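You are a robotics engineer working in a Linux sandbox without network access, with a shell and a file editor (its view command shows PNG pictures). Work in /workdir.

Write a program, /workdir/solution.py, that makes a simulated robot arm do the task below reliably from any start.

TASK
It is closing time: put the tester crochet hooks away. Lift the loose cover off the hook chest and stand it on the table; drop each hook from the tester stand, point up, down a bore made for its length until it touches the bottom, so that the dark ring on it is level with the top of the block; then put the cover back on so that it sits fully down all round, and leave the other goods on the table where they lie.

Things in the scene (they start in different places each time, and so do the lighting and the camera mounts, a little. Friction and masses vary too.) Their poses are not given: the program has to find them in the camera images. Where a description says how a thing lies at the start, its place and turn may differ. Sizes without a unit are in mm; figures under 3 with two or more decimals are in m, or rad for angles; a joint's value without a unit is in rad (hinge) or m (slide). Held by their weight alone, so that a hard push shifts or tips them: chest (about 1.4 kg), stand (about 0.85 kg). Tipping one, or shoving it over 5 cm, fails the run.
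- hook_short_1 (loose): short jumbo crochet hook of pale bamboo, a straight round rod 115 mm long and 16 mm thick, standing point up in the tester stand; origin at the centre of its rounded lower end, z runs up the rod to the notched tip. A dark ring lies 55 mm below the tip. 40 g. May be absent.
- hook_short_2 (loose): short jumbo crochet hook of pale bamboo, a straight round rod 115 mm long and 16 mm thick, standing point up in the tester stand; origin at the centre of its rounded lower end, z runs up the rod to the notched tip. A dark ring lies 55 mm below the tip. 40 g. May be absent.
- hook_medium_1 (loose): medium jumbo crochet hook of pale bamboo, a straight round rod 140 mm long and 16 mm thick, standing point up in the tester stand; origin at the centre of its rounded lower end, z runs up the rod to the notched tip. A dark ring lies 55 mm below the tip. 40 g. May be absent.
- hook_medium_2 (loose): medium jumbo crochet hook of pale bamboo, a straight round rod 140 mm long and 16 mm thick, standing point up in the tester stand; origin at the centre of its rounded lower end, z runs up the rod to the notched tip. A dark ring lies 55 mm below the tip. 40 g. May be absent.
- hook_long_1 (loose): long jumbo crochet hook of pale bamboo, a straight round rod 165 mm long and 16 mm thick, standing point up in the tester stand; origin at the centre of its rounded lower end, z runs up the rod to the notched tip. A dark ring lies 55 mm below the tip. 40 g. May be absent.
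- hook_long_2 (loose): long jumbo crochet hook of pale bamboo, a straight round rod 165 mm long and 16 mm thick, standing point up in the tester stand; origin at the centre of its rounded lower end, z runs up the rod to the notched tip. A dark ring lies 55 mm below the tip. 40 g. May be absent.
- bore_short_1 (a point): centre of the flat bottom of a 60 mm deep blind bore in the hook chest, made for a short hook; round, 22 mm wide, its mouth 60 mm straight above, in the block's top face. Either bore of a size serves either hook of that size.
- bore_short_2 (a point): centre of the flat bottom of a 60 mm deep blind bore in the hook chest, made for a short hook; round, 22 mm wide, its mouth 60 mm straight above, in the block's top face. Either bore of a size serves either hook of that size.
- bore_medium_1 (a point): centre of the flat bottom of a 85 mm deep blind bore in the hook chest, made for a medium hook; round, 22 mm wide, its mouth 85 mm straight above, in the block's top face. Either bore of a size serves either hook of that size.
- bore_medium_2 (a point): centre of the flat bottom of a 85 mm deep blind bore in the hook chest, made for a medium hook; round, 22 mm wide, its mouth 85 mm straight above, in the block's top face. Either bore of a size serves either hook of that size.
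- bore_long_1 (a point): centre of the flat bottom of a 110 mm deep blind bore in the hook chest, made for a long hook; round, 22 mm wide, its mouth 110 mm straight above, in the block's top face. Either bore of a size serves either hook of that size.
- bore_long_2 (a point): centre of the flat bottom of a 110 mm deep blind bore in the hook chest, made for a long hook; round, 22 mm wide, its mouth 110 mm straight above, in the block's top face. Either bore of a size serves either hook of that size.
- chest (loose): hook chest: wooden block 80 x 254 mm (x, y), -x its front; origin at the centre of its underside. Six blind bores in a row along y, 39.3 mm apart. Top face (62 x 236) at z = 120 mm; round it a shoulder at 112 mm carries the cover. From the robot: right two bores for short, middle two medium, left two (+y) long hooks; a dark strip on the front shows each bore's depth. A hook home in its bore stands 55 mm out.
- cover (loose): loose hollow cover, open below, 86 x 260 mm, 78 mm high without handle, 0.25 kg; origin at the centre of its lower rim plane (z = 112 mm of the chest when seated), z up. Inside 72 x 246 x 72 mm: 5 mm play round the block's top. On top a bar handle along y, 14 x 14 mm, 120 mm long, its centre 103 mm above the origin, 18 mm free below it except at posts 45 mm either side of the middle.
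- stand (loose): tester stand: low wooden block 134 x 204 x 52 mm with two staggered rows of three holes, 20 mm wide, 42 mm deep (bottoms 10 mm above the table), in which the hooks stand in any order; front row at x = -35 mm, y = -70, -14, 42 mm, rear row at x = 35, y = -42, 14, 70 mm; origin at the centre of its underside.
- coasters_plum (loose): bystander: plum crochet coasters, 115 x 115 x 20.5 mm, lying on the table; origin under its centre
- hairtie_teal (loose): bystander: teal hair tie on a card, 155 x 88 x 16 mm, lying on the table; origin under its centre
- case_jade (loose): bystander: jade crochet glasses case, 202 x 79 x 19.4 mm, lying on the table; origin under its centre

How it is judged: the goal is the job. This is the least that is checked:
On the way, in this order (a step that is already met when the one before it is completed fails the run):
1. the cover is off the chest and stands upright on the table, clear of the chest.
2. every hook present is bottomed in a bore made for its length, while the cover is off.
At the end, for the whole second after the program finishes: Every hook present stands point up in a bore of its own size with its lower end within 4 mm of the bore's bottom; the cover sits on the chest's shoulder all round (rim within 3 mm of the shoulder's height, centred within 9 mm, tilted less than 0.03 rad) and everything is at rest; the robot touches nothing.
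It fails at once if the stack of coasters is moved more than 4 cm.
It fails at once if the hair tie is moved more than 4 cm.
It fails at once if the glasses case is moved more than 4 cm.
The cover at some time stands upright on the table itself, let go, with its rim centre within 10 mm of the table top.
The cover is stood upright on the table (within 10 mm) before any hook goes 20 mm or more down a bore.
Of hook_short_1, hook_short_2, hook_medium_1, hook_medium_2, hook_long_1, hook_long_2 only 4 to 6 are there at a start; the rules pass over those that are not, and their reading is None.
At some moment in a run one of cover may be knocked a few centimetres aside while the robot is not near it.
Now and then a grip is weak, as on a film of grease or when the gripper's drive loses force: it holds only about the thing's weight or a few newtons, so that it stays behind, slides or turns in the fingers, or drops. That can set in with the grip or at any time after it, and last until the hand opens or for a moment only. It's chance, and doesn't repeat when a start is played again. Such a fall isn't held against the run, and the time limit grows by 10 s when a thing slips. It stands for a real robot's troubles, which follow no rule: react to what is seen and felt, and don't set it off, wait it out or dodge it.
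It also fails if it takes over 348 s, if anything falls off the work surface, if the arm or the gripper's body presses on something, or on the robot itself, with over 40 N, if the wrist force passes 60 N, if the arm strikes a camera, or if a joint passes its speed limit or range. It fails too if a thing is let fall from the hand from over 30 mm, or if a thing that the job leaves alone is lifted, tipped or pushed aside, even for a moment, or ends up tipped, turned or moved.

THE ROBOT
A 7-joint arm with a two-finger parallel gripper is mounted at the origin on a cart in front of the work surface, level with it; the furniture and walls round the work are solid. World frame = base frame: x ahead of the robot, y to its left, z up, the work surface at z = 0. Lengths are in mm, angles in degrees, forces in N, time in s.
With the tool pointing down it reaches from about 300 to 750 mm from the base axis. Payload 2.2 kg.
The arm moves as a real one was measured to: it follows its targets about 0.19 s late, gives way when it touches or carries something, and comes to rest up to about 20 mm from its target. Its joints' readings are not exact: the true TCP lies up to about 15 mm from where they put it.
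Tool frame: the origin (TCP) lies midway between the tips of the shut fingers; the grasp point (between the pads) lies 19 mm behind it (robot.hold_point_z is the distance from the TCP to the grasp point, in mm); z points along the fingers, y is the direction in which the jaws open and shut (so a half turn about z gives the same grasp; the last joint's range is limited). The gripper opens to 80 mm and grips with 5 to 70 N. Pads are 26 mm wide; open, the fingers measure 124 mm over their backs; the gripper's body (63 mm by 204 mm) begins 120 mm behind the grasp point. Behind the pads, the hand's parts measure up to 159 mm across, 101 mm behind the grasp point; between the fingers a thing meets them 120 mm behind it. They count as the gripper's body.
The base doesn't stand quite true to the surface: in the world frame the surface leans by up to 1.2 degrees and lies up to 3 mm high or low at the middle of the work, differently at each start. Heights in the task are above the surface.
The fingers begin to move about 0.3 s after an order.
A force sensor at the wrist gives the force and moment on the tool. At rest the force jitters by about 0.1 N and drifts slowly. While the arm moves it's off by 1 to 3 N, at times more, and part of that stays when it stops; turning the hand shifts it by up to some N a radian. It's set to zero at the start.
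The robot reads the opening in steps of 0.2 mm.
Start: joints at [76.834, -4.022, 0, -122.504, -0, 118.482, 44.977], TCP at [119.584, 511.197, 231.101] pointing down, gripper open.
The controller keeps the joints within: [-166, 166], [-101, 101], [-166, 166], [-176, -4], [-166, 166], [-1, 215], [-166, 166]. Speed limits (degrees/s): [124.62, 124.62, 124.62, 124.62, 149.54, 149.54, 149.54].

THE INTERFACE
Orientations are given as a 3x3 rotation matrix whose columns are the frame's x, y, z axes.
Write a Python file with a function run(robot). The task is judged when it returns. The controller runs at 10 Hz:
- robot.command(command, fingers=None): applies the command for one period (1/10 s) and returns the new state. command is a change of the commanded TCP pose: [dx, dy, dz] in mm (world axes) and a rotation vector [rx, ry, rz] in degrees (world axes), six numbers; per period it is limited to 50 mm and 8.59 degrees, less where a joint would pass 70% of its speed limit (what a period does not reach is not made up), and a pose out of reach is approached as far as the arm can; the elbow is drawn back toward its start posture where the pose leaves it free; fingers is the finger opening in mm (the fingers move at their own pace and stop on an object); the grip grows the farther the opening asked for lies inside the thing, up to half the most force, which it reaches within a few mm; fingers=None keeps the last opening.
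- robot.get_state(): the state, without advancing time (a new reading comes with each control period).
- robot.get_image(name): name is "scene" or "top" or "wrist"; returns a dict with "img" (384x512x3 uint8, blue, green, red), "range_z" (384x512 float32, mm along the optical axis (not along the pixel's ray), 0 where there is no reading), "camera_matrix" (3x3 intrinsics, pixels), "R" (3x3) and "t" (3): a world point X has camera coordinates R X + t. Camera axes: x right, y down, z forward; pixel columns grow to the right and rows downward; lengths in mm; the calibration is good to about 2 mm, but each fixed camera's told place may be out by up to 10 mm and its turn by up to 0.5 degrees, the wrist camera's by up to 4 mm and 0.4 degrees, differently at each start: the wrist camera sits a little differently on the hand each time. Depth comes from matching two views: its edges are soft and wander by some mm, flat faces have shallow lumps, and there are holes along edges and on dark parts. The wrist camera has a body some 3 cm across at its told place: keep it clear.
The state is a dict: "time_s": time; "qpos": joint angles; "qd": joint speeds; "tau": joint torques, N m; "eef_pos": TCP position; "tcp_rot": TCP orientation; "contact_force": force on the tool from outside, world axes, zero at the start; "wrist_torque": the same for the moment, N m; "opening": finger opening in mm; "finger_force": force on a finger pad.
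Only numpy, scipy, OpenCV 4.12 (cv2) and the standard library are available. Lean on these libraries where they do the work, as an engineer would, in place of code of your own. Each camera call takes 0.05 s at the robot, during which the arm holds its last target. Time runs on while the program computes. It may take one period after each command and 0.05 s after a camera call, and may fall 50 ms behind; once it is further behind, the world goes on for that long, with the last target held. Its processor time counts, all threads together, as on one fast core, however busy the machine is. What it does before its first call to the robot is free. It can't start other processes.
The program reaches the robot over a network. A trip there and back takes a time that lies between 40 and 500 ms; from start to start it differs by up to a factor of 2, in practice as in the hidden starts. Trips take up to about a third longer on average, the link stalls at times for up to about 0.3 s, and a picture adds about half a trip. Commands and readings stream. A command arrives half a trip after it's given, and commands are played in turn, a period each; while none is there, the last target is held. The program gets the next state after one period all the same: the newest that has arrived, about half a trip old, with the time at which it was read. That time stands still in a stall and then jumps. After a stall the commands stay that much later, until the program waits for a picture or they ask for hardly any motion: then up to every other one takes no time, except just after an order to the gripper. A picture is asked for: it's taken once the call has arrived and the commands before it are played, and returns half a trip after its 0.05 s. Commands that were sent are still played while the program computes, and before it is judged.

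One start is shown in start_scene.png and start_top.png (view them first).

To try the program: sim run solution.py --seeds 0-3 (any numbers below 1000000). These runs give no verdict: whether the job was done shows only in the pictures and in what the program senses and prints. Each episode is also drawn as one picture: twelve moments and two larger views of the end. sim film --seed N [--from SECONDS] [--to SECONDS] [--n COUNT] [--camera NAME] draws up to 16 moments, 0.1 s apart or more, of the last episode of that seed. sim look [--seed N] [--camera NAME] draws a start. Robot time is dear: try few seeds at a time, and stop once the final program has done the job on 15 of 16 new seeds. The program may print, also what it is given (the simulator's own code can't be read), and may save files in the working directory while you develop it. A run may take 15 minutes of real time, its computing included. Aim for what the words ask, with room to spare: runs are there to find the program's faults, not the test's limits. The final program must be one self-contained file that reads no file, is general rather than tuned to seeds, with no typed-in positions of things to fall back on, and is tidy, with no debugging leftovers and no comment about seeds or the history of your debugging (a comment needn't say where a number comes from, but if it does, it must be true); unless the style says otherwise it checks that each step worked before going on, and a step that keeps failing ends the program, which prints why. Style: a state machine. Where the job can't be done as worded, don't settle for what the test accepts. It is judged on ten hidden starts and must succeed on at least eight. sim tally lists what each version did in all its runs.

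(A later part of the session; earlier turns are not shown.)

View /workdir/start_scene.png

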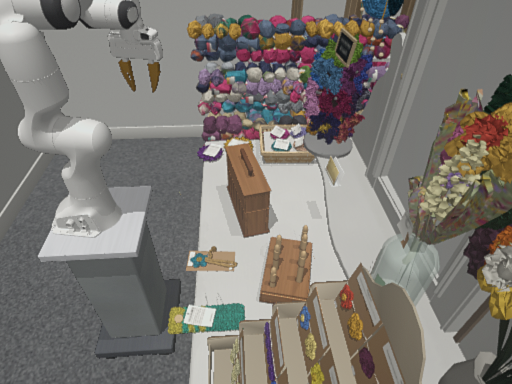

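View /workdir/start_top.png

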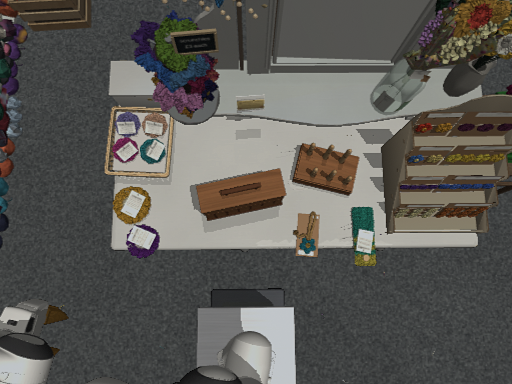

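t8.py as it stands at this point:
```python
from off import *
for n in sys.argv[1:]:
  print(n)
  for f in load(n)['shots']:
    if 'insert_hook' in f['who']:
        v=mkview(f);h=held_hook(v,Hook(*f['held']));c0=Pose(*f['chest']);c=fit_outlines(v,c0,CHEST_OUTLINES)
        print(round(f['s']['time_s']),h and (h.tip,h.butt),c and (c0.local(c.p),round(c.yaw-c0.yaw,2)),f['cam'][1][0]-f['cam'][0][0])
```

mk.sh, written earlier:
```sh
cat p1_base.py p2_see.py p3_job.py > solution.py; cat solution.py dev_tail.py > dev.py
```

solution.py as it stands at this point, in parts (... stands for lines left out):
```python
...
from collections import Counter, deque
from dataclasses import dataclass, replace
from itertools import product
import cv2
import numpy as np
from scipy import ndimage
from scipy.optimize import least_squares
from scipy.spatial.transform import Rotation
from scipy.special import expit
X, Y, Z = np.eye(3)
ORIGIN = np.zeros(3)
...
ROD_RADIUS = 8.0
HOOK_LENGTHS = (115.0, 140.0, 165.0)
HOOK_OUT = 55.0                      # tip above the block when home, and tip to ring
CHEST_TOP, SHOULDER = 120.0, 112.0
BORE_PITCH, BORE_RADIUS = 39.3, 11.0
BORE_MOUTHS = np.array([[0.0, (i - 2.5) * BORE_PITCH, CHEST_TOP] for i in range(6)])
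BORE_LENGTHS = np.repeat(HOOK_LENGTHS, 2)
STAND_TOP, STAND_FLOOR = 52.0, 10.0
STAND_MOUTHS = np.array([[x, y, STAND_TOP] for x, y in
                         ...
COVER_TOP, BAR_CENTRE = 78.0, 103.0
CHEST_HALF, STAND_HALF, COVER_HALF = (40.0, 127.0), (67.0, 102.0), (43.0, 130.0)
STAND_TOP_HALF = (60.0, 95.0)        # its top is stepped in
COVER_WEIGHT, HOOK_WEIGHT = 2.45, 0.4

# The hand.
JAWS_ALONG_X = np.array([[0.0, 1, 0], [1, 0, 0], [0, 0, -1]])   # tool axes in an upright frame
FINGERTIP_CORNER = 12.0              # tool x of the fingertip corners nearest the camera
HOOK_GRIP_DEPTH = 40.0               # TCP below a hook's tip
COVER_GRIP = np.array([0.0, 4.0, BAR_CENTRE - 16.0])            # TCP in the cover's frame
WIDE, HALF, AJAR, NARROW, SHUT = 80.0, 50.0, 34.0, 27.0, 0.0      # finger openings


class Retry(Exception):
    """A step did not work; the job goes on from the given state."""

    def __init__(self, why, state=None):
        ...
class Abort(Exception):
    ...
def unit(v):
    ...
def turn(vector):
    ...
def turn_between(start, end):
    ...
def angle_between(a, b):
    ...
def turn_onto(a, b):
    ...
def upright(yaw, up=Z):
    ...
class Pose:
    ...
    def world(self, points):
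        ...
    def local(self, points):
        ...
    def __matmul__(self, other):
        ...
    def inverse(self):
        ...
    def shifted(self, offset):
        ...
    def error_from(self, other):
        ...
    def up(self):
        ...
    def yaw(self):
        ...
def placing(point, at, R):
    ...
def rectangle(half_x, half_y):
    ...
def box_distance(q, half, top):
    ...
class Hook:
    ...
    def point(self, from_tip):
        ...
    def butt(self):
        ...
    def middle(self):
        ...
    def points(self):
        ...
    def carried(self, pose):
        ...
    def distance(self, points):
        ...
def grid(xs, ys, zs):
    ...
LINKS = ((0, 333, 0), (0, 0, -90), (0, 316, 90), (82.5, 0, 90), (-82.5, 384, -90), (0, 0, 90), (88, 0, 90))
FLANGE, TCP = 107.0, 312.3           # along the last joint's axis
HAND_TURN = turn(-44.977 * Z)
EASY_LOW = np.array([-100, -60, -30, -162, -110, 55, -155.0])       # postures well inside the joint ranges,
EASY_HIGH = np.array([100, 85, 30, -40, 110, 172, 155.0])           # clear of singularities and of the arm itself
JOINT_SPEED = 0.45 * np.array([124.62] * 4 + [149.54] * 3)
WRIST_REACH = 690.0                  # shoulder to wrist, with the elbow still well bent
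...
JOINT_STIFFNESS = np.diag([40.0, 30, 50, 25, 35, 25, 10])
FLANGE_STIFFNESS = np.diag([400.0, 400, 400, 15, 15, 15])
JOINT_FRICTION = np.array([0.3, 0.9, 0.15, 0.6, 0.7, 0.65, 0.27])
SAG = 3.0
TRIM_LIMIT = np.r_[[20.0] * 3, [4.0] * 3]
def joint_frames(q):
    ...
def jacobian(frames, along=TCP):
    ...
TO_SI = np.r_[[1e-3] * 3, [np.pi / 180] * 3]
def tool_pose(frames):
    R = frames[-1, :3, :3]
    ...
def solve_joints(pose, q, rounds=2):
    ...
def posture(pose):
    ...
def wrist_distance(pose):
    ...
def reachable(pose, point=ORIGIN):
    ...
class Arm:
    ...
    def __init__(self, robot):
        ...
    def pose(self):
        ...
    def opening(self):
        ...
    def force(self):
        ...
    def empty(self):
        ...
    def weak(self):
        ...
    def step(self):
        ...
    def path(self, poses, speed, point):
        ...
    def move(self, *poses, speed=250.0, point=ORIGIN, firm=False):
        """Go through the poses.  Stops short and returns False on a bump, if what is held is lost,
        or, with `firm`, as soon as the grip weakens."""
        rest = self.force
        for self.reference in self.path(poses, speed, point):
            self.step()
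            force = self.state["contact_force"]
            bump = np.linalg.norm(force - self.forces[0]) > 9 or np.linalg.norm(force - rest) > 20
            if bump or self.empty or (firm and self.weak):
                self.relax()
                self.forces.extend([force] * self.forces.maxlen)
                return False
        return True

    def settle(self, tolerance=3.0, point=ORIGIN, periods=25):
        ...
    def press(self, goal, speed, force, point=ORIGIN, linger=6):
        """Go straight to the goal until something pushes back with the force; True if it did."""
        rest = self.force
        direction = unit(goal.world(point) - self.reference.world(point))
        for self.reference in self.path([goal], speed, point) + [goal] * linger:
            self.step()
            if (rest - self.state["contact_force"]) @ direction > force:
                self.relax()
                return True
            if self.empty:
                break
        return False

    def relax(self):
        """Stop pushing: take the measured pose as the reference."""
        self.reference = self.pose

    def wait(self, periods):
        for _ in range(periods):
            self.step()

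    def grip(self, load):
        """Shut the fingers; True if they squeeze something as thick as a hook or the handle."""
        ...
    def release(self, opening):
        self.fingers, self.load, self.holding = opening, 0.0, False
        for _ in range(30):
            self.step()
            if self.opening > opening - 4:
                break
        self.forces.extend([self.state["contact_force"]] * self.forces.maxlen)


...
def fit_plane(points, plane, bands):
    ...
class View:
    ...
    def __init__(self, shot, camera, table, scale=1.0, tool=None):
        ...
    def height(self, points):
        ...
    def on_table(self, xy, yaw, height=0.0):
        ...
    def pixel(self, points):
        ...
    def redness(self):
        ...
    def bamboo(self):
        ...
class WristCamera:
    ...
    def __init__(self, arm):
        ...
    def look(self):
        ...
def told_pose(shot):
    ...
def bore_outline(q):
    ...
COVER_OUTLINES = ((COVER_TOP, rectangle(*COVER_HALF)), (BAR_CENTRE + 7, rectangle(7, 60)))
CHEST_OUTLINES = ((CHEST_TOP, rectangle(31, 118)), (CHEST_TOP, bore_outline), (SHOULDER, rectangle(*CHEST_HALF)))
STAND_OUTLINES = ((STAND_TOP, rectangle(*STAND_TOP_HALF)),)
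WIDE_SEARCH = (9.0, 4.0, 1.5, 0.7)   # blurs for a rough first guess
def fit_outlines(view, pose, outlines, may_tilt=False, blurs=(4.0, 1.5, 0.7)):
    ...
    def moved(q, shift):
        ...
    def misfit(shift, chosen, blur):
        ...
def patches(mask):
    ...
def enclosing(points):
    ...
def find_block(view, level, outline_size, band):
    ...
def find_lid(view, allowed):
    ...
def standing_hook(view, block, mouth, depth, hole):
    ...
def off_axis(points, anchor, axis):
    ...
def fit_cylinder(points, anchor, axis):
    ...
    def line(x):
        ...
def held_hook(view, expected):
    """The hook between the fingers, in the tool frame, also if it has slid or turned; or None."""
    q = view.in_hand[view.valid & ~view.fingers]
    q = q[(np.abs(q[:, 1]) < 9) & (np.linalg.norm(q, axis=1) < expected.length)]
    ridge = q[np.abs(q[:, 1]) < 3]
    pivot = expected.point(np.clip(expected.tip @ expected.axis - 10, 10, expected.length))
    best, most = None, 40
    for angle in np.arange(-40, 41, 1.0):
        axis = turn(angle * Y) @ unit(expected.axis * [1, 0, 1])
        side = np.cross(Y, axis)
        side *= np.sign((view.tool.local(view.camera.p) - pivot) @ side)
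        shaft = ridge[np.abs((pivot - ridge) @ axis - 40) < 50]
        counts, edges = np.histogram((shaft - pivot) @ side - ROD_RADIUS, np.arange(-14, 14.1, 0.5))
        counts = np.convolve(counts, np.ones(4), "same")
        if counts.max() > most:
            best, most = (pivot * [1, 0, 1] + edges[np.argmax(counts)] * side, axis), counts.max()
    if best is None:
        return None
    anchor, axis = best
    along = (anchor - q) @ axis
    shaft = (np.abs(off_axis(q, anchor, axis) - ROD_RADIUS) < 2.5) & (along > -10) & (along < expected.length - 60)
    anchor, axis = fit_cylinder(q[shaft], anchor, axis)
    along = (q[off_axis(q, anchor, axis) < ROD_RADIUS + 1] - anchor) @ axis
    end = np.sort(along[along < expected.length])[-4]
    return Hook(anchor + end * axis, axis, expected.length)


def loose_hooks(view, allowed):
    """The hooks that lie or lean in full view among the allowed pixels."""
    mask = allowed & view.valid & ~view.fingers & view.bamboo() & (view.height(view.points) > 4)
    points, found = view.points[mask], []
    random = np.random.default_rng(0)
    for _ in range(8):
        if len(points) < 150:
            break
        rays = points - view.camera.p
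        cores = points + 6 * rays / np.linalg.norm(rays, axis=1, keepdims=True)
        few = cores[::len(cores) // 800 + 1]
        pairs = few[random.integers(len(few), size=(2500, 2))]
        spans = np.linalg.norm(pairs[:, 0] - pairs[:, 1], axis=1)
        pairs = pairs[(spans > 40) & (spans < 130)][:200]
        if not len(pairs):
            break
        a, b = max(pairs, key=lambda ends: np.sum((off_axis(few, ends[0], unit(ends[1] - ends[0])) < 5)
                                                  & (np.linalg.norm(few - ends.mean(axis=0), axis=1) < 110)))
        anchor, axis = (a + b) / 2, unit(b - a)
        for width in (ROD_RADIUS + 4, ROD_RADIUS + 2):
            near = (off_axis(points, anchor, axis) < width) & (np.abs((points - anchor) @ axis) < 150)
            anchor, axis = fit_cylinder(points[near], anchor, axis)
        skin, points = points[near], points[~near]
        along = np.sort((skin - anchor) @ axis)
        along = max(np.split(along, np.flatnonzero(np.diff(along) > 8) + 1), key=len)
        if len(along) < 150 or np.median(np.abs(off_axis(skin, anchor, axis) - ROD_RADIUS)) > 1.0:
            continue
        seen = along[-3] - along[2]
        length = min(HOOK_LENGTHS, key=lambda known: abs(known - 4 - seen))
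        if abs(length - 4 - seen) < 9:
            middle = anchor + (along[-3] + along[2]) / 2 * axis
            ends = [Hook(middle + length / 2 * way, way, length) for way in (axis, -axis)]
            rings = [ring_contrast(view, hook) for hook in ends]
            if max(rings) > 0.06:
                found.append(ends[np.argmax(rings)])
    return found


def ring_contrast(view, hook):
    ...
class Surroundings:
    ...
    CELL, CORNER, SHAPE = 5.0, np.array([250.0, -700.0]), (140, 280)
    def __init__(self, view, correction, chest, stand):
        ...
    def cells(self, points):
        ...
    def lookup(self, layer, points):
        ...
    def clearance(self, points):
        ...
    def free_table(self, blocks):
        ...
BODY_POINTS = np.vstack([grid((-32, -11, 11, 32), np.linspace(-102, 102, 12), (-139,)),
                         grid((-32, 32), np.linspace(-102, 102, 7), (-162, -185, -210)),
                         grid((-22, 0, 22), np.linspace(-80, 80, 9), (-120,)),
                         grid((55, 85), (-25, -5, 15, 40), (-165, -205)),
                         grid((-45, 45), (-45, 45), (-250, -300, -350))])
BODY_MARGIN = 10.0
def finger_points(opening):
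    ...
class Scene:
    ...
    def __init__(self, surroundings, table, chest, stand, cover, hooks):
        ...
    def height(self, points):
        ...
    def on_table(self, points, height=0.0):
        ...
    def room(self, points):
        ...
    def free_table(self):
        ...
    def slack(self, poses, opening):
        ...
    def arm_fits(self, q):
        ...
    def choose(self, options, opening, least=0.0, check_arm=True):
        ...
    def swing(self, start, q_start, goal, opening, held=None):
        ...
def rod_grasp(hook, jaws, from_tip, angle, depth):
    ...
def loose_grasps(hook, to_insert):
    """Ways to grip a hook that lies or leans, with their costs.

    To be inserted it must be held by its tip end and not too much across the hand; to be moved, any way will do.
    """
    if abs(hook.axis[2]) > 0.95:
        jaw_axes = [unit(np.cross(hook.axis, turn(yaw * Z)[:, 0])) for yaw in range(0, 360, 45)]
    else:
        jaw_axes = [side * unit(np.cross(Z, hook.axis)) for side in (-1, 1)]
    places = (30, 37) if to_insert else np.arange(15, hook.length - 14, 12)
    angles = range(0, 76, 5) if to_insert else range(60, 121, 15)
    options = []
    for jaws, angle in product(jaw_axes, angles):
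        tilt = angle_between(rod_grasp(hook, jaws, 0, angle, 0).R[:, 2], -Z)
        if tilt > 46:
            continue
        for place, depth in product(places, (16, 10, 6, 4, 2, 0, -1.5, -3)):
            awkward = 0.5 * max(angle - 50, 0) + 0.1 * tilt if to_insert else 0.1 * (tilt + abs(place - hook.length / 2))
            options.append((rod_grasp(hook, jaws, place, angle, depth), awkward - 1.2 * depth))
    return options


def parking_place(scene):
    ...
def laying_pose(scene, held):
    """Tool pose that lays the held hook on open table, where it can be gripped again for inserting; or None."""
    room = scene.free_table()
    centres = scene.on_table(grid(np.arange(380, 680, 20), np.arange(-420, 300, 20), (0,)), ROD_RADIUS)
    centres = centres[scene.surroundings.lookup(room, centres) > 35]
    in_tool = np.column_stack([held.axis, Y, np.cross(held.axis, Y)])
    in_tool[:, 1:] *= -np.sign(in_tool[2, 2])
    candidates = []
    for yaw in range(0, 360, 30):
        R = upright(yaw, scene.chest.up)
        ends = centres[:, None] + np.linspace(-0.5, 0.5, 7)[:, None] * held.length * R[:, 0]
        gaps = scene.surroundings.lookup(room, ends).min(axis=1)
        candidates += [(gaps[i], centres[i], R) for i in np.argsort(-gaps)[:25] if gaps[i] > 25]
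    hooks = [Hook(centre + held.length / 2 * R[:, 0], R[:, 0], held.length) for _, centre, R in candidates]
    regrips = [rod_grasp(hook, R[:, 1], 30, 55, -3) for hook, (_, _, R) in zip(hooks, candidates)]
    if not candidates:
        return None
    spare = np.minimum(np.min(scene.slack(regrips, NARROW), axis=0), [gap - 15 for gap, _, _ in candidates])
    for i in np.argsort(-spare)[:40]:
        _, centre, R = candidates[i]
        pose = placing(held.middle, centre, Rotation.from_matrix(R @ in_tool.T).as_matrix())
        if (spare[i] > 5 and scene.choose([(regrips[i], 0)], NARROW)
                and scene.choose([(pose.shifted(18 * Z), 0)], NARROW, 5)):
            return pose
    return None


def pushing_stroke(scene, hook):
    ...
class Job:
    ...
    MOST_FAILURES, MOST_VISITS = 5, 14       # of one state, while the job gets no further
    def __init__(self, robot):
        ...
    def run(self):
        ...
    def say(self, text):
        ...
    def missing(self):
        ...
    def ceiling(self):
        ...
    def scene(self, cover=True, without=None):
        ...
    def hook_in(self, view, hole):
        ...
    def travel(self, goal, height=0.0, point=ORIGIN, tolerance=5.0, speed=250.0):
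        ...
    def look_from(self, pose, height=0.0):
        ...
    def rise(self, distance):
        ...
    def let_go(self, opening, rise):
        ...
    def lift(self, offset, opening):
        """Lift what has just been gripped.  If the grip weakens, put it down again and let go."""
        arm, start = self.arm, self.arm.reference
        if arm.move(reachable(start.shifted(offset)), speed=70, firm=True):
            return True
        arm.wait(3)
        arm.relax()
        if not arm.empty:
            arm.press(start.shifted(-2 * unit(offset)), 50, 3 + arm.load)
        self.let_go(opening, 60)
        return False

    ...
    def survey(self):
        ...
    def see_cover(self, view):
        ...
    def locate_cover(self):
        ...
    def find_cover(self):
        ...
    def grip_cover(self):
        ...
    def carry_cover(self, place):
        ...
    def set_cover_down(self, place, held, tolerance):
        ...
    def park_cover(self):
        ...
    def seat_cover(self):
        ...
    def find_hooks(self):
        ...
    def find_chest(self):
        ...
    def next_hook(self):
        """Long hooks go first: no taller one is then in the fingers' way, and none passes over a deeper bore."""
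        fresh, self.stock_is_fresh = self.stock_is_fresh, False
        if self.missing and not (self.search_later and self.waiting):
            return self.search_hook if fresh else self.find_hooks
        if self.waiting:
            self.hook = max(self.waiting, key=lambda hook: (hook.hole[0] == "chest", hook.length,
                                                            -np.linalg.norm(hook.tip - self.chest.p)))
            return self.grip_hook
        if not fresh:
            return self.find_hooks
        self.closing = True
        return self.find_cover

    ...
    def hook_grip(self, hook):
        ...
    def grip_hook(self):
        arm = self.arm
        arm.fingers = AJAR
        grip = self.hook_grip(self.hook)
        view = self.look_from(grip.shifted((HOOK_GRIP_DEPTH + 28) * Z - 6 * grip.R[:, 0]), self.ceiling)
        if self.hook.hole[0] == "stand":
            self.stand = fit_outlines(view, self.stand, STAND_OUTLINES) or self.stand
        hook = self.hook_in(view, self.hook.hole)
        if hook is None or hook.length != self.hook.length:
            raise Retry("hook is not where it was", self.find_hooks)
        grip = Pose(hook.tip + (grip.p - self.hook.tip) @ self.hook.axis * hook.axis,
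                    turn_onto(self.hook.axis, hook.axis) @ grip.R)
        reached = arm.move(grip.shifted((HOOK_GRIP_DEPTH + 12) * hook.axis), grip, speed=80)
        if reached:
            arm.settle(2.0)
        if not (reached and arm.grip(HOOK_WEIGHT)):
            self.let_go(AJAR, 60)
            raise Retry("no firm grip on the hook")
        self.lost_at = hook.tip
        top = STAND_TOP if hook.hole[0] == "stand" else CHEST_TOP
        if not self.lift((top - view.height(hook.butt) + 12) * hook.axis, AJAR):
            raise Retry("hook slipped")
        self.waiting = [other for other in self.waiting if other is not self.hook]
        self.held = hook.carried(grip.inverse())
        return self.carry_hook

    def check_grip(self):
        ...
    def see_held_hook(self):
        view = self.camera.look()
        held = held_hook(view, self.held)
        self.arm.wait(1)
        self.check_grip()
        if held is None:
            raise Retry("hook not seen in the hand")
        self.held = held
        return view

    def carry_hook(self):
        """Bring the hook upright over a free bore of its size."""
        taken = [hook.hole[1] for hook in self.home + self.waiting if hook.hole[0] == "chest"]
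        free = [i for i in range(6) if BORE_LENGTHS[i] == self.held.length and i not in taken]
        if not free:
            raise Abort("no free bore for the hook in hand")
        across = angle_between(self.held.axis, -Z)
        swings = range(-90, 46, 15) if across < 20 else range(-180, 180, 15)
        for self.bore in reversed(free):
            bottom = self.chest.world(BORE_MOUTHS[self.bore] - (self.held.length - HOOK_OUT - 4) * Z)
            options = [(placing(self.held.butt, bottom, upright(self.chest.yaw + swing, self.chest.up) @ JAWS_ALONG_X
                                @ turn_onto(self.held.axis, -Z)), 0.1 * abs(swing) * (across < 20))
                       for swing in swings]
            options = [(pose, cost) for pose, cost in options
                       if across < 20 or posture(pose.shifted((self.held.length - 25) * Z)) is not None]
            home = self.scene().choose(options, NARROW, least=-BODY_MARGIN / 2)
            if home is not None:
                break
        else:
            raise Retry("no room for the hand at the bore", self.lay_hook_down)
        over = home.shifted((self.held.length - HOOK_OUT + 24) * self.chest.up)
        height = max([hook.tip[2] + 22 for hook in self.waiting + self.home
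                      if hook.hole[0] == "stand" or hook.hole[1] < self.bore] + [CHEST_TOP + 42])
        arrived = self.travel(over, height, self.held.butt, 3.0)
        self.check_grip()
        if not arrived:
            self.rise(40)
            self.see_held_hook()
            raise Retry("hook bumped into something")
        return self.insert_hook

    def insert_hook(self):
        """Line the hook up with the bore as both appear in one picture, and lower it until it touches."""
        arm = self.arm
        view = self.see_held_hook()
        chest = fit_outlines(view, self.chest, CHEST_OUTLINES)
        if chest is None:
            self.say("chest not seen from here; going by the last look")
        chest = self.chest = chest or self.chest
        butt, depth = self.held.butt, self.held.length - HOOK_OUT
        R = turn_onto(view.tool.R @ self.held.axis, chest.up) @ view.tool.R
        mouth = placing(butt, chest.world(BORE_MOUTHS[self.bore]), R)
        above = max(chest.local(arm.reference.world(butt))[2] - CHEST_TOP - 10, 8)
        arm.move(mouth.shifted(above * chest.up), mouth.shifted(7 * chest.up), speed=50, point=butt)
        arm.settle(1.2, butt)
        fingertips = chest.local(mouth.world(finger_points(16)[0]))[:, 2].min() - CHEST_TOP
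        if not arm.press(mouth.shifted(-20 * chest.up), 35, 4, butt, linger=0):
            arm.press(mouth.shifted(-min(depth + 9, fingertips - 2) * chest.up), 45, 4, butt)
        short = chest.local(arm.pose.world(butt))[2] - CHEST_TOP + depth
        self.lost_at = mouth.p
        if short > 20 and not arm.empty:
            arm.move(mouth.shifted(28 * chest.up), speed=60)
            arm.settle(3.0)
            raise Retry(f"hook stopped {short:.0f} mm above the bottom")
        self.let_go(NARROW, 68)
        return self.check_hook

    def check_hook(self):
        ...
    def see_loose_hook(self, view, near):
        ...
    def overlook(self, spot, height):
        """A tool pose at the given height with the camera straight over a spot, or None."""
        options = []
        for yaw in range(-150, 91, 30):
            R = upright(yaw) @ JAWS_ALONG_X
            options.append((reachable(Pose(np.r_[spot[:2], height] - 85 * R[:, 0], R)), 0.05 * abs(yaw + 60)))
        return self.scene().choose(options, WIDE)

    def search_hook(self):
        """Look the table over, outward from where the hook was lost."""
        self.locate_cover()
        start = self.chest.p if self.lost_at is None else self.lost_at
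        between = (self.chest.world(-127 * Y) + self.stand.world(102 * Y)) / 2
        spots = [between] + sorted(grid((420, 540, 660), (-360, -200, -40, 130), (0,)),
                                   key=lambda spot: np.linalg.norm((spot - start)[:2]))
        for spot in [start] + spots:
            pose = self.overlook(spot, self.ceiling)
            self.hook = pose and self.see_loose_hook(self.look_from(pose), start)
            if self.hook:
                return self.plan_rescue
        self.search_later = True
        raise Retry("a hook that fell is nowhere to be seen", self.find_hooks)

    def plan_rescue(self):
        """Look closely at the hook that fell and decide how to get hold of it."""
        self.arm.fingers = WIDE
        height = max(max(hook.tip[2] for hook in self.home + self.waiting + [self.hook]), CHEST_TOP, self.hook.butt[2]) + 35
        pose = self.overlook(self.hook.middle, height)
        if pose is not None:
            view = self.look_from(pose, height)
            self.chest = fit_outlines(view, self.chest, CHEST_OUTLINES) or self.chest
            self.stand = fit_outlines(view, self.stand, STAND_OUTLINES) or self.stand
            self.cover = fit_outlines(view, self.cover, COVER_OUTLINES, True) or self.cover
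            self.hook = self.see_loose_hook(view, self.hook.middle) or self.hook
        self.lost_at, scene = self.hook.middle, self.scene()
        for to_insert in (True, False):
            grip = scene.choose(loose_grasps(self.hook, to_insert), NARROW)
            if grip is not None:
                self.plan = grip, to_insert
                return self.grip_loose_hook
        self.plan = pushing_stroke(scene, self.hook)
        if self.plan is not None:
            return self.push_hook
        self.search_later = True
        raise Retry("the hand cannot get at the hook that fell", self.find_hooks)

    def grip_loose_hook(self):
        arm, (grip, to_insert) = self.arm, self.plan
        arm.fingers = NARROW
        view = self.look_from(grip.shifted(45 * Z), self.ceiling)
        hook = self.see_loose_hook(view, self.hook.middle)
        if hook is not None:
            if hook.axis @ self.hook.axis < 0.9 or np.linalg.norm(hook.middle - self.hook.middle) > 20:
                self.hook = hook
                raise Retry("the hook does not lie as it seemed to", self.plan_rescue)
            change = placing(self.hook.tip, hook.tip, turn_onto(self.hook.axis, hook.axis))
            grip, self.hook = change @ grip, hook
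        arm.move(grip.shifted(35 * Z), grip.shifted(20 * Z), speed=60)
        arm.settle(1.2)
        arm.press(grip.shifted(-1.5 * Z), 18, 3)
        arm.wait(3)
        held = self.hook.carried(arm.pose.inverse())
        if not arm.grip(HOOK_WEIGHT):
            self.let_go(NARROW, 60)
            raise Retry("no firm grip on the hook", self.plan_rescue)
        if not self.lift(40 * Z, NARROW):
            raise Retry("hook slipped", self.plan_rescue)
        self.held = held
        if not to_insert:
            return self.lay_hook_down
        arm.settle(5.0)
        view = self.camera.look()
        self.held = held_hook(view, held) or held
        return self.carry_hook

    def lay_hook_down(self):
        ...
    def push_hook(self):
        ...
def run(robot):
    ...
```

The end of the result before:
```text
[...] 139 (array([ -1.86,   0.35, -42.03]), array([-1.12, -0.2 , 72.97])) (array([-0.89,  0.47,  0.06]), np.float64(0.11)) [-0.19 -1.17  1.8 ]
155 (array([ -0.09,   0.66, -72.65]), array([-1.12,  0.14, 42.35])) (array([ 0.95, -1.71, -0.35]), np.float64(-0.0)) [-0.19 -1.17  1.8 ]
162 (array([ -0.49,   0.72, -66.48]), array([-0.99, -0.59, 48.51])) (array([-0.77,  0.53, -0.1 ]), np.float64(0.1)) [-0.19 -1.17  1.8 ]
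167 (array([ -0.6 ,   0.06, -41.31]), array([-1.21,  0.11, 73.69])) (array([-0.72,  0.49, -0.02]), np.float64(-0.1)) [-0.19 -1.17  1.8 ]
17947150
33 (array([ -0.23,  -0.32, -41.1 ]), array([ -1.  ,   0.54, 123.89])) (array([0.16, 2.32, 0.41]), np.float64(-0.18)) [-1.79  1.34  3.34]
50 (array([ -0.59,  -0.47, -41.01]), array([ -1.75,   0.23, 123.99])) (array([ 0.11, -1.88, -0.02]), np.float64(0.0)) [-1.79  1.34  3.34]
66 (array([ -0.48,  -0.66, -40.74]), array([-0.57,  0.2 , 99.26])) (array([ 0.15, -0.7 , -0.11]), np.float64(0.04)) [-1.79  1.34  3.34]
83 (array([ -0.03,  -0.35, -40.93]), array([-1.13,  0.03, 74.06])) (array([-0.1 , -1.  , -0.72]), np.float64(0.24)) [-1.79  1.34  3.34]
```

```bash
cd /workdir; cat > ed.py <<'E'
def ed(fn,*prs):
    s=open(fn).read()
    for a,b in prs:
        assert s.count(a)==1,(s.count(a),a)
        s=s.replace(a,b)
    open(fn,'w').write(s)
E
python3 - <<'E'
from ed import ed
ed('p2_see.py',('''    along = (q[off_axis(q, anchor, axis) < ROD_RADIUS + 1] - anchor) @ axis
    end = np.sort(along[along < expected.length])[-4]
    return Hook(anchor + end * axis, axis, expected.length)
''','''    # The tip is where the unbroken run of points along the shaft ends.
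    core = q[(np.abs(q[:, 1] - anchor[1]) < 3) & (off_axis(q, anchor, axis) < ROD_RADIUS + 1.5)]
    along = np.sort((core - anchor) @ axis)
    runs = np.split(along, np.flatnonzero(np.diff(along) > 4) + 1)
    ends = [run[-4] for run in runs if len(run) > 25]
    return Hook(anchor + (ends[-1] - 0.7) * axis, axis, expected.length) if ends else None
'''),("for _ in range(8):","for _ in range(10):"))
ed('p1_base.py',('''@ direction > force:
                self.relax()
''','''@ direction > force:
                self.relax()
                self.wait(3)
                self.forget_forces()
'''),("                self.forces.extend([force] * self.forces.maxlen)\n","                self.forget_forces()\n"),
('''        self.forces.extend([self.state["contact_force"]] * self.forces.maxlen)
''','''        self.forget_forces()
'''),('''    def wait(self''','''    def forget_forces(self):
        self.forces.extend([self.state["contact_force"]] * self.forces.maxlen)

    def wait(self'''))
ed('p25_plan.py',("range(0, 76, 5)","range(0, 71, 5)"),("rod_grasp(hook, R[:, 1], 30, 55, -3)","rod_grasp(hook, R[:, 1], 30, 60, -3)"),("np.argsort(-gaps)[:25] if gaps[i] > 25","np.argsort(-gaps)[:80] if gaps[i] > 22"))
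ed('p3_job.py',('''        """Lift what has just been gripped.  If the grip weakens, put it down again and let go."""
        arm, start = self.arm, self.arm.reference
        if arm.move(reachable(start.shifted(offset)), speed=70, firm=True):
            return True
        arm.wait(3)
        arm.relax()
''','''        """Lift what has just been gripped.  If the grip is felt to fail, put it down again and let go."""
        arm, start = self.arm, self.arm.reference
        if arm.move(reachable(start.shifted(offset)), speed=70, firm=True):
            return True
        arm.wait(2)
        arm.relax()
'''),
('''        self.held = hook.carried(grip.inverse())
        return self.carry_hook
''','''        self.held = hook.carried(grip.inverse())
        return self.check_pick
'''),
('''        if not to_insert:
            return self.lay_hook_down
        arm.settle(5.0)
        view = self.camera.look()
        self.held = held_hook(view, held) or held
        return self.carry_hook
''','''        return self.check_pick if to_insert else self.lay_hook_down
'''),
('''    def carry_hook(self):
''','''    def check_pick(self):
        """See that the hook has come along and how it sits in the fingers."""
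        self.see_held_hook()
        return self.carry_hook

    def carry_hook(self):
'''),
('''        arrived = self.travel(over, height, self.held.butt, 3.0)
''','''        if across > 35:
            over = over.shifted(-SLANTED_LOOK * unit(over.up * [1, 1, 0]))
        arrived = self.travel(over, height, self.held.butt, 3.0)
'''),
('''        above = max(chest.local(arm.reference.world(butt))[2] - CHEST_TOP - 10, 8)
        arm.move(mouth.shifted(above * chest.up), mouth.shifted(7 * chest.up), speed=50, point=butt)
''','''        arm.move(mouth.shifted(20 * chest.up), mouth.shifted(7 * chest.up), speed=50, point=butt)
'''),
('''            arm.move(mouth.shifted(28 * chest.up), speed=60)
            arm.settle(3.0)
            raise Retry(f"hook stopped {short:.0f} mm above the bottom")
''','''            arm.move(mouth.shifted(28 * chest.up), speed=60)
            raise Retry(f"hook stopped {short:.0f} mm above the bottom", self.check_pick)
'''),
('''        self.arm.wait(1)
        self.check_grip()
''','''        self.arm.wait(1 if held else 4)
        self.check_grip()
'''),
)
ed('p1_base.py',("COVER_GRIP = np","SLANTED_LOOK = 60.0                  # how far a slanted hand stands back to get the chest into view\nCOVER_GRIP = np"))
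E
sh mk.sh; python3 t8.py 17908631 17955496 18084601 17947150 | cut -c1-80; python3 t6.py | head -4
cat > exp_tail.py <<'E'

import random, time as _t
_cp = Job.check_pick; _st = Arm.step; _D = {'n': 0, 'at': None, 'done': 0}
def check_pick(self):
    r = _cp(self)
    if self.hook.hole and _D['done'] < DROPS and random.random() < 0.6:
        _D['at'] = random.randint(*WHEN); _D['done'] += 1
    return r
def _step(self):
    f = self.fingers
    if _D['at'] is not None:
        _D['at'] -= 1
        if _D['at'] <= 0:
            if _D['at'] == 0: print('DROP', self.state['time_s'], self.pose.p)
            self.fingers = 19.
        if _D['at'] <= -2: _D['at'] = None
    _st(self); self.fingers = f
Job.check_pick = check_pick; Arm.step = _step
for _n in ('search_hook', 'plan_rescue', 'grip_loose_hook', 'lay_hook_down', 'push_hook', 'insert_hook'):
    def _w(f):
        def g(self):
            h = self.hook
            if f.__name__ != 'insert_hook' or not h.hole: self.say(f"> {f.__name__} {h and (h.length, h.middle, h.axis)}")
            return f(self)
        g.__name__ = f.__name__; return g
    setattr(Job, _n, _w(getattr(Job, _n)))
DROPS = 2; WHEN = (6, 20)
E
cat solution.py exp_tail.py dev_tail.py > exp.py; sim run exp.py --seeds 20-23 | cut -c1-170
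```

```text
17908631
33 (array([ -0.26,   0.11, -41.25]), array([ -0.53,   0.16, 123.75])) (array([1.
40 (array([ -0.49,   0.51, -41.06]), array([ -0.09,   0.15, 123.94])) (array([-0
46 (array([ -0.57,   0.18, -41.  ]), array([ -0.01,   0.18, 124.  ])) (array([-1
55 (array([ -0.54,   0.33, -40.83]), array([ -0.2 ,  -0.05, 124.17])) (array([ 1
62 (array([ -0.6 ,  -0.27, -41.13]), array([ -0.08,   0.42, 123.87])) (array([-0
17955496
35 (array([ -1.52,  -0.04, -39.64]), array([ -1.15,  -0.64, 125.36])) (array([0.
53 (array([ -1.78,   0.49, -41.15]), array([ -2.63,  -0.61, 123.85])) (array([ 0
75 (array([ -0.6 ,   0.92, -41.8 ]), array([-0.94, -0.86, 98.19])) (array([-0.59
81 (array([ -0.94,   0.93, -42.35]), array([-0.85, -1.54, 97.63])) (array([-0.6 
86 (array([ -0.62,   1.46, -42.87]), array([-1.07, -1.54, 97.1 ])) (array([0.31,
93 (array([ -0.39,   0.96, -41.82]), array([-1.13, -1.68, 98.15])) (array([-0.12
99 (array([ -0.63,   0.95, -42.35]), array([-0.93, -1.54, 97.62])) (array([ 0.07
18084601
35 (array([ -0.94,   0.62, -39.52]), array([  0.06,  -0.95, 125.47])) (array([0.
70 (array([  0.32,   0.23, -41.83]), array([  0.67,  -0.27, 123.17])) (array([ 0
87 (array([ -1.84,   1.55, -35.62]), array([ -1.57,  -1.38, 104.35])) (array([-0
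92 (array([ -3.28,   1.33, -35.89]), array([  1.75,  -1.34, 104.  ])) (array([-2
96 (array([ -3.08,   1.  , -35.3 ]), array([  1.74,  -1.07, 104.61])) (array([-0
102 (array([ -2.11,   0.97, -35.56]), array([ -1.4 ,  -0.78, 104.43])) (array([ 
119 (array([ -1.71,   0.92, -40.73]), array([-1.69, -0.79, 99.26])) (array([ 1.4
134 (array([ -1.39,   1.28, -40.67]), array([-1.9 , -0.62, 74.32])) (array([-0.4
139 (array([ -1.85,   0.35, -41.05]), array([-1.11, -0.21, 73.95])) (array([-0.8
155 (array([ -0.38,   0.52, -40.78]), array([-1.4 , -0.  , 74.22])) (array([ 0.9
162 (array([ -0.61,   0.42, -40.4 ]), array([-1.11, -0.89, 74.59])) (array([-0.7
167 (array([ -0.6 ,   0.06, -40.48]), array([-1.22,  0.11, 74.52])) (array([-0.7
17947150
33 (array([ -0.23,  -0.32, -40.36]), array([ -1.01,   0.54, 124.63])) (array([0.
50 (array([ -0.59,  -0.47, -40.31]), array([ -1.76,   0.23, 124.69])) (array([ 0
66 (array([ -0.48,  -0.66, -40.03]), array([-0.57,  0.2 , 99.96])) (array([ 0.15
83 (array([ -0.04,  -0.34, -40.23]), array([-1.14,  0.03, 74.76])) (array([-0.1 
(array([ -0.1 ,   0.63, -40.79]), array([ -0.35,  -0.65, 124.2 ])) 0.018752574920654297
(array([  0.14,   0.06, -41.19]), array([-0.33,  0.16, 98.81])) 0.0181427001953125
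(array([ -0.03,  -0.09, -40.65]), array([-1.15, -0.21, 74.35])) 0.01857733726501465
(array([-0.02, -0.29, 14.7 ]), array([ -1.61,  -1.98, 129.68])) 0.017567157745361328
seed 20: stopped at 190.88 s: the program stopped with an error, or used up its computing time (190.88 s, 11.8 s of it while the program computed)
  peaks (forces smoothed over 0.04 s; joint_speed as a share of its limit): {'wrist_N': 5.95, 'joint_speed': 0.3}
  printed:
    Traceback (most recent call last):
      File "/workdir/exp.py", line 1587, in run
        pickle.dump(rec, open(name, 'wb'))
        ~~~~~~~~~~~^^^^^^^^^^^^^^^^^^^^^^^
    OSError: [Errno 27] File too large
    [ 40.2 s] 165 mm hook is in bore 6, 54.7 mm out
    [ 57.6 s] 165 mm hook is in bore 5, 54.8 mm out
    [ 73.4 s] 140 mm hook is in bore 4, 54.5 mm out
    DROP 81.3833 [ 579.49 -223.62  262.84]
    [ 83.7 s] carry_hook: hook slipped
    [ 89.2 s] > search_hook (140.0, array([ 579.24, -272.7 ,   87.51]), array([-0.02,  0.03,  1.  ]))
    [ 97.0 s] > plan_rescue (140.0, array([530.98, -36.86,  11.86]), array([ 0.09,  1.  , -0.03]))
    [ 98.7 s] plan_rescue: the hand cannot get at the hook that fell
    [119.3 s] 115 mm hook is in bore 2, 54.9 mm out
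    [125.1 s] > search_hook (115.0, array([ 568.18, -219.01,   73.61]), array([-0.02,  0.03,  1.  ]))
    [132.7 s] > plan_rescue (140.0, array([530.83, -37.32,  11.81]), array([ 0.09,  1.  , -0.03]))
    [134.4 s] plan_rescue: the hand cannot get at the hook that fell
    [140.2 s] > search_hook (140.0, array([530.02, -34.46,  11.89]), array([ 0.08,  1.  , -0.03]))
    [144.3 s] > plan_rescue (140.0, array([531.04, -36.47,  12.03]), array([ 0.08,  1.  , -0.02]))
    [146.0 s] plan_rescue: the hand cannot get at the hook that fell
    [151.7 s] > search_hook (140.0, array([530.13, -34.29,  11.97]), array([ 0.08,  1.  , -0.03]))
    [155.7 s] > plan_rescue (140.0, array([531.15, -36.48,  12.11]), array([ 0.09,  1.  , -0.02]))
    [157.7 s] plan_rescue: the hand cannot get at the hook that fell
    [163.4 s] > search_hook (140.0, array([530.06, -34.45,  11.88]), array([ 0.08,  1.  , -0.03]))
    [167.6 s] > plan_rescue (140.0, array([531.11, -37.04,  12.2 ]), array([ 0.09,  1.  , -0.03]))
    [169.3 s] plan_rescue: the hand cannot get at the hook that fell
    [175.2 s] > search_hook (140.0, array([530.13, -34.62,  11.97]), array([ 0.08,  1.  , -0.02]))
    [179.2 s] > plan_rescue (140.0, array([531.09, -36.61,  12.02]), array([ 0.09,  1.  , -0.02]))
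    [181.1 s] plan_rescue: the hand cannot get at the hook that fell
    [186.8 s] > search_hook (140.0, array([530.11, -34.93,  11.82]), array([ 0.08,  1.  , -0.03]))
    [190.7 s] stopped: plan_rescue keeps failing (the hand cannot get at the hook that fell)
    d/run_18548394.pkl
seed 21: stopped at 316.02 s: the program stopped with an error, or used up its computing time (316.02 s, 13.08 s of it while the program computed)
  peaks (forces smoothed over 0.04 s; joint_speed as a share of its limit): {'wrist_N': 8.31, 'joint_speed': 0.4}
  printed:
    Traceback (most recent call last):
      File "/workdir/exp.py", line 1587, in run
        pickle.dump(rec, open(name, 'wb'))
        ~~~~~~~~~~~^^^^^^^^^^^^^^^^^^^^^^^
    OSError: [Errno 27] File too large
    [ 43.7 s] 165 mm hook is in bore 6, 54.6 mm out
    DROP 53.1 [ 522.13 -405.52  211.7 ]
    [ 55.6 s] carry_hook: hook slipped
    [ 61.2 s] > search_hook (165.0, array([ 521.19, -410.29,  103.42]), array([0.01, 0.04, 1.  ]))
    [ 66.3 s] > plan_rescue (165.0, array([ 554.8 , -293.69,   66.79]), array([ 0.29,  0.96, -0.04]))
    [ 68.2 s] > grip_loose_hook (165.0, array([ 554.29, -290.22,   66.62]), array([ 0.28,  0.96, -0.04]))
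    [ 79.1 s] > lay_hook_down (165.0, array([ 553.54, -289.04,   67.18]), array([ 0.28,  0.96, -0.03]))
    [ 91.1 s] > plan_rescue (165.0, array([461.66, 239.16,  14.03]), array([ 0.87,  0.5 , -0.  ]))
    [ 96.1 s] > grip_loose_hook (165.0, array([469.39, 237.55,  13.93]), array([ 0.87,  0.5 , -0.  ]))
    [111.2 s] grip_loose_hook: hook slipped
    [111.2 s] > plan_rescue (165.0, array([466.61, 236.98,   6.45]), array([ 0.87,  0.49, -0.  ]))
    [116.3 s] > grip_loose_hook (165.0, array([469.99, 237.08,  13.65]), array([0.88, 0.48, 0.  ]))
    [138.9 s] > insert_hook (165.0, array([466.16, 235.62,   6.42]), array([ 0.88,  0.48, -0.  ]))
    [148.3 s] 165 mm hook is in bore 5, 54.9 mm out
    [169.6 s] 140 mm hook is in bore 4, 54.8 mm out
    [181.4 s] grip_hook: hook slipped
    DROP 188.3833 [ 552.89 -205.26  257.65]
    [190.9 s] carry_hook: hook slipped
    [196.8 s] > search_hook (140.0, array([ 519.23, -355.82,   89.67]), array([0.01, 0.04, 1.  ]))
    [201.5 s] > plan_rescue (140.0, array([469.05,   8.8 ,  11.65]), array([ 0.09,  1.  , -0.03]))
    [203.3 s] plan_rescue: the hand cannot get at the hook that fell
    [225.5 s] 115 mm hook is in bore 2, 55.0 mm out
    [241.6 s] 115 mm hook is in bore 1, 54.6 mm out
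    [247.8 s] > search_hook (115.0, array([ 588.94, -380.24,   77.5 ]), array([0.01, 0.04, 1.  ]))
    [252.4 s] > plan_rescue (140.0, array([468.81,   5.36,   9.9 ]), array([ 0.09,  1.  , -0.03]))
    [254.7 s] plan_rescue: the hand cannot get at the hook that fell
    [261.1 s] > search_hook (140.0, array([466.92,  10.6 ,  15.38]), array([ 0.09,  1.  , -0.02]))
    [265.6 s] > plan_rescue (140.0, array([468.24,   8.14,  15.54]), array([ 0.09,  1.  , -0.02]))
    [267.4 s] plan_rescue: the hand cannot get at the hook that fell
    [274.0 s] > search_hook (140.0, array([467.18,  10.68,  15.14]), array([ 0.09,  1.  , -0.02]))
    [278.2 s] > plan_rescue (140.0, array([468.11,   8.1 ,  15.74]), array([ 0.1 ,  1.  , -0.02]))
    [279.9 s] plan_rescue: the hand cannot get at the hook that fell
    [286.3 s] > search_hook (140.0, array([467.06,  10.  ,  15.18]), array([ 0.1 ,  1.  , -0.02]))
    [290.5 s] > plan_rescue (140.0, array([468.07,   7.65,  15.82]), array([ 0.09,  1.  , -0.03]))
    [292.2 s] plan_rescue: the hand cannot get at the hook that fell
    [298.9 s] > search_hook (140.0, array([467.03,  10.28,  15.19]), array([ 0.09,  1.  , -0.02]))
    [303.1 s] > plan_rescue (140.0, array([468.19,   7.73,  15.68]), array([ 0.09,  1.  , -0.02]))
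    [304.9 s] plan_rescue: the hand cannot get at the hook that fell
    [311.5 s] > search_hook (140.0, array([467.09,  10.25,  15.18]), array([ 0.09,  1.  , -0.02]))
    [315.7 s] stopped: plan_rescue keeps failing (the hand cannot get at the hook that fell)
    d/run_18810447.pkl
seed 22: stopped at 348.01 s: out of time (348.01 s, 22.49 s of it while the program computed)
  peaks (forces smoothed over 0.04 s; joint_speed as a share of its limit): {'wrist_N': 7.36, 'joint_speed': 0.45}
  printed:
    [ 43.7 s] 165 mm hook is in bore 6, 54.6 mm out
    [ 61.6 s] 140 mm hook is in bore 4, 54.7 mm out
    DROP 70.225 [ 592.48 -309.35  254.19]
    [ 72.6 s] carry_hook: hook slipped
    [ 79.4 s] > search_hook (140.0, array([ 592.87, -334.18,   85.33]), array([-0.01,  0.03,  1.  ]))
    [118.2 s] search_hook: a hook that fell is nowhere to be seen
    [141.1 s] 115 mm hook is in bore 2, 54.6 mm out
    [157.5 s] 115 mm hook is in bore 1, 54.6 mm out
    [164.8 s] > search_hook (115.0, array([ 520.  , -328.11,   72.07]), array([-0.01,  0.03,  1.  ]))
    [199.0 s] search_hook: a hook that fell is nowhere to be seen
    [205.4 s] > search_hook None
    [239.7 s] search_hook: a hook that fell is nowhere to be seen
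    [246.4 s] > search_hook None
    [279.8 s] search_hook: a hook that fell is nowhere to be seen
    [286.0 s] > search_hook None
    [320.1 s] search_hook: a hook that fell is nowhere to be seen
    [326.3 s] > search_hook None
seed 23: ran (134.45 s, 4.85 s of it while the program computed)
  peaks (forces smoothed over 0.04 s; joint_speed as a share of its limit): {'wrist_N': 7.46, 'joint_speed': 0.53}
  printed:
    DROP 33.2667 [ 513.88 -281.52  208.93]
    [ 35.7 s] carry_hook: hook slipped
    [ 41.5 s] > search_hook (165.0, array([ 515.35, -290.11,  100.8 ]), array([-0.01,  0.04,  1.  ]))
    [ 46.0 s] > plan_rescue (165.0, array([ 511.55, -157.1 ,   38.71]), array([-0.08,  0.94, -0.33]))
    [ 48.0 s] > grip_loose_hook (165.0, array([ 510.8 , -153.51,   39.09]), array([-0.08,  0.94, -0.32]))
    [ 59.9 s] > lay_hook_down (165.0, array([ 510.73, -143.7 ,   37.99]), array([-0.09,  0.95, -0.31]))
    [ 67.8 s] > plan_rescue (165.0, array([ 462.21, -119.44,   22.4 ]), array([-0.87, -0.5 , -0.03]))
    [ 69.9 s] > grip_loose_hook (165.0, array([ 465.76, -126.46,   15.23]), array([-0.87, -0.49, -0.01]))
    [ 84.1 s] > insert_hook (165.0, array([ 456.41, -124.27,   10.19]), array([-0.87, -0.5 ,  0.01]))
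    [ 93.5 s] 165 mm hook is in bore 6, 54.4 mm out
    DROP 105.0917 [ 523.46 -335.06  266.61]
    [107.6 s] carry_hook: hook slipped
    [113.5 s] > search_hook (165.0, array([ 525.97, -343.04,  103.17]), array([-0.01,  0.04,  1.  ]))
    [118.2 s] > plan_rescue (165.0, array([ 590.04, -155.73,   17.66]), array([ 0.61,  0.79, -0.02]))
    [120.2 s] > grip_loose_hook (165.0, array([ 589.34, -153.21,   16.22]), array([ 0.61,  0.79, -0.02]))
    [132.8 s] > lay_hook_down (165.0, array([ 588.49, -145.93,   15.45]), array([ 0.61,  0.79, -0.01]))
    [132.8 s] stopped: no room to lay the hook down
    d/run_18442696.pkl
seed 20 drawn, picture: /workdir/pics/film_22_20.png
seed 21 drawn, picture: /workdir/pics/film_22_21.png
seed 22 drawn, picture: /workdir/pics/film_22_22.png
seed 23 drawn, picture: /workdir/pics/film_22_23.png
4 run
```

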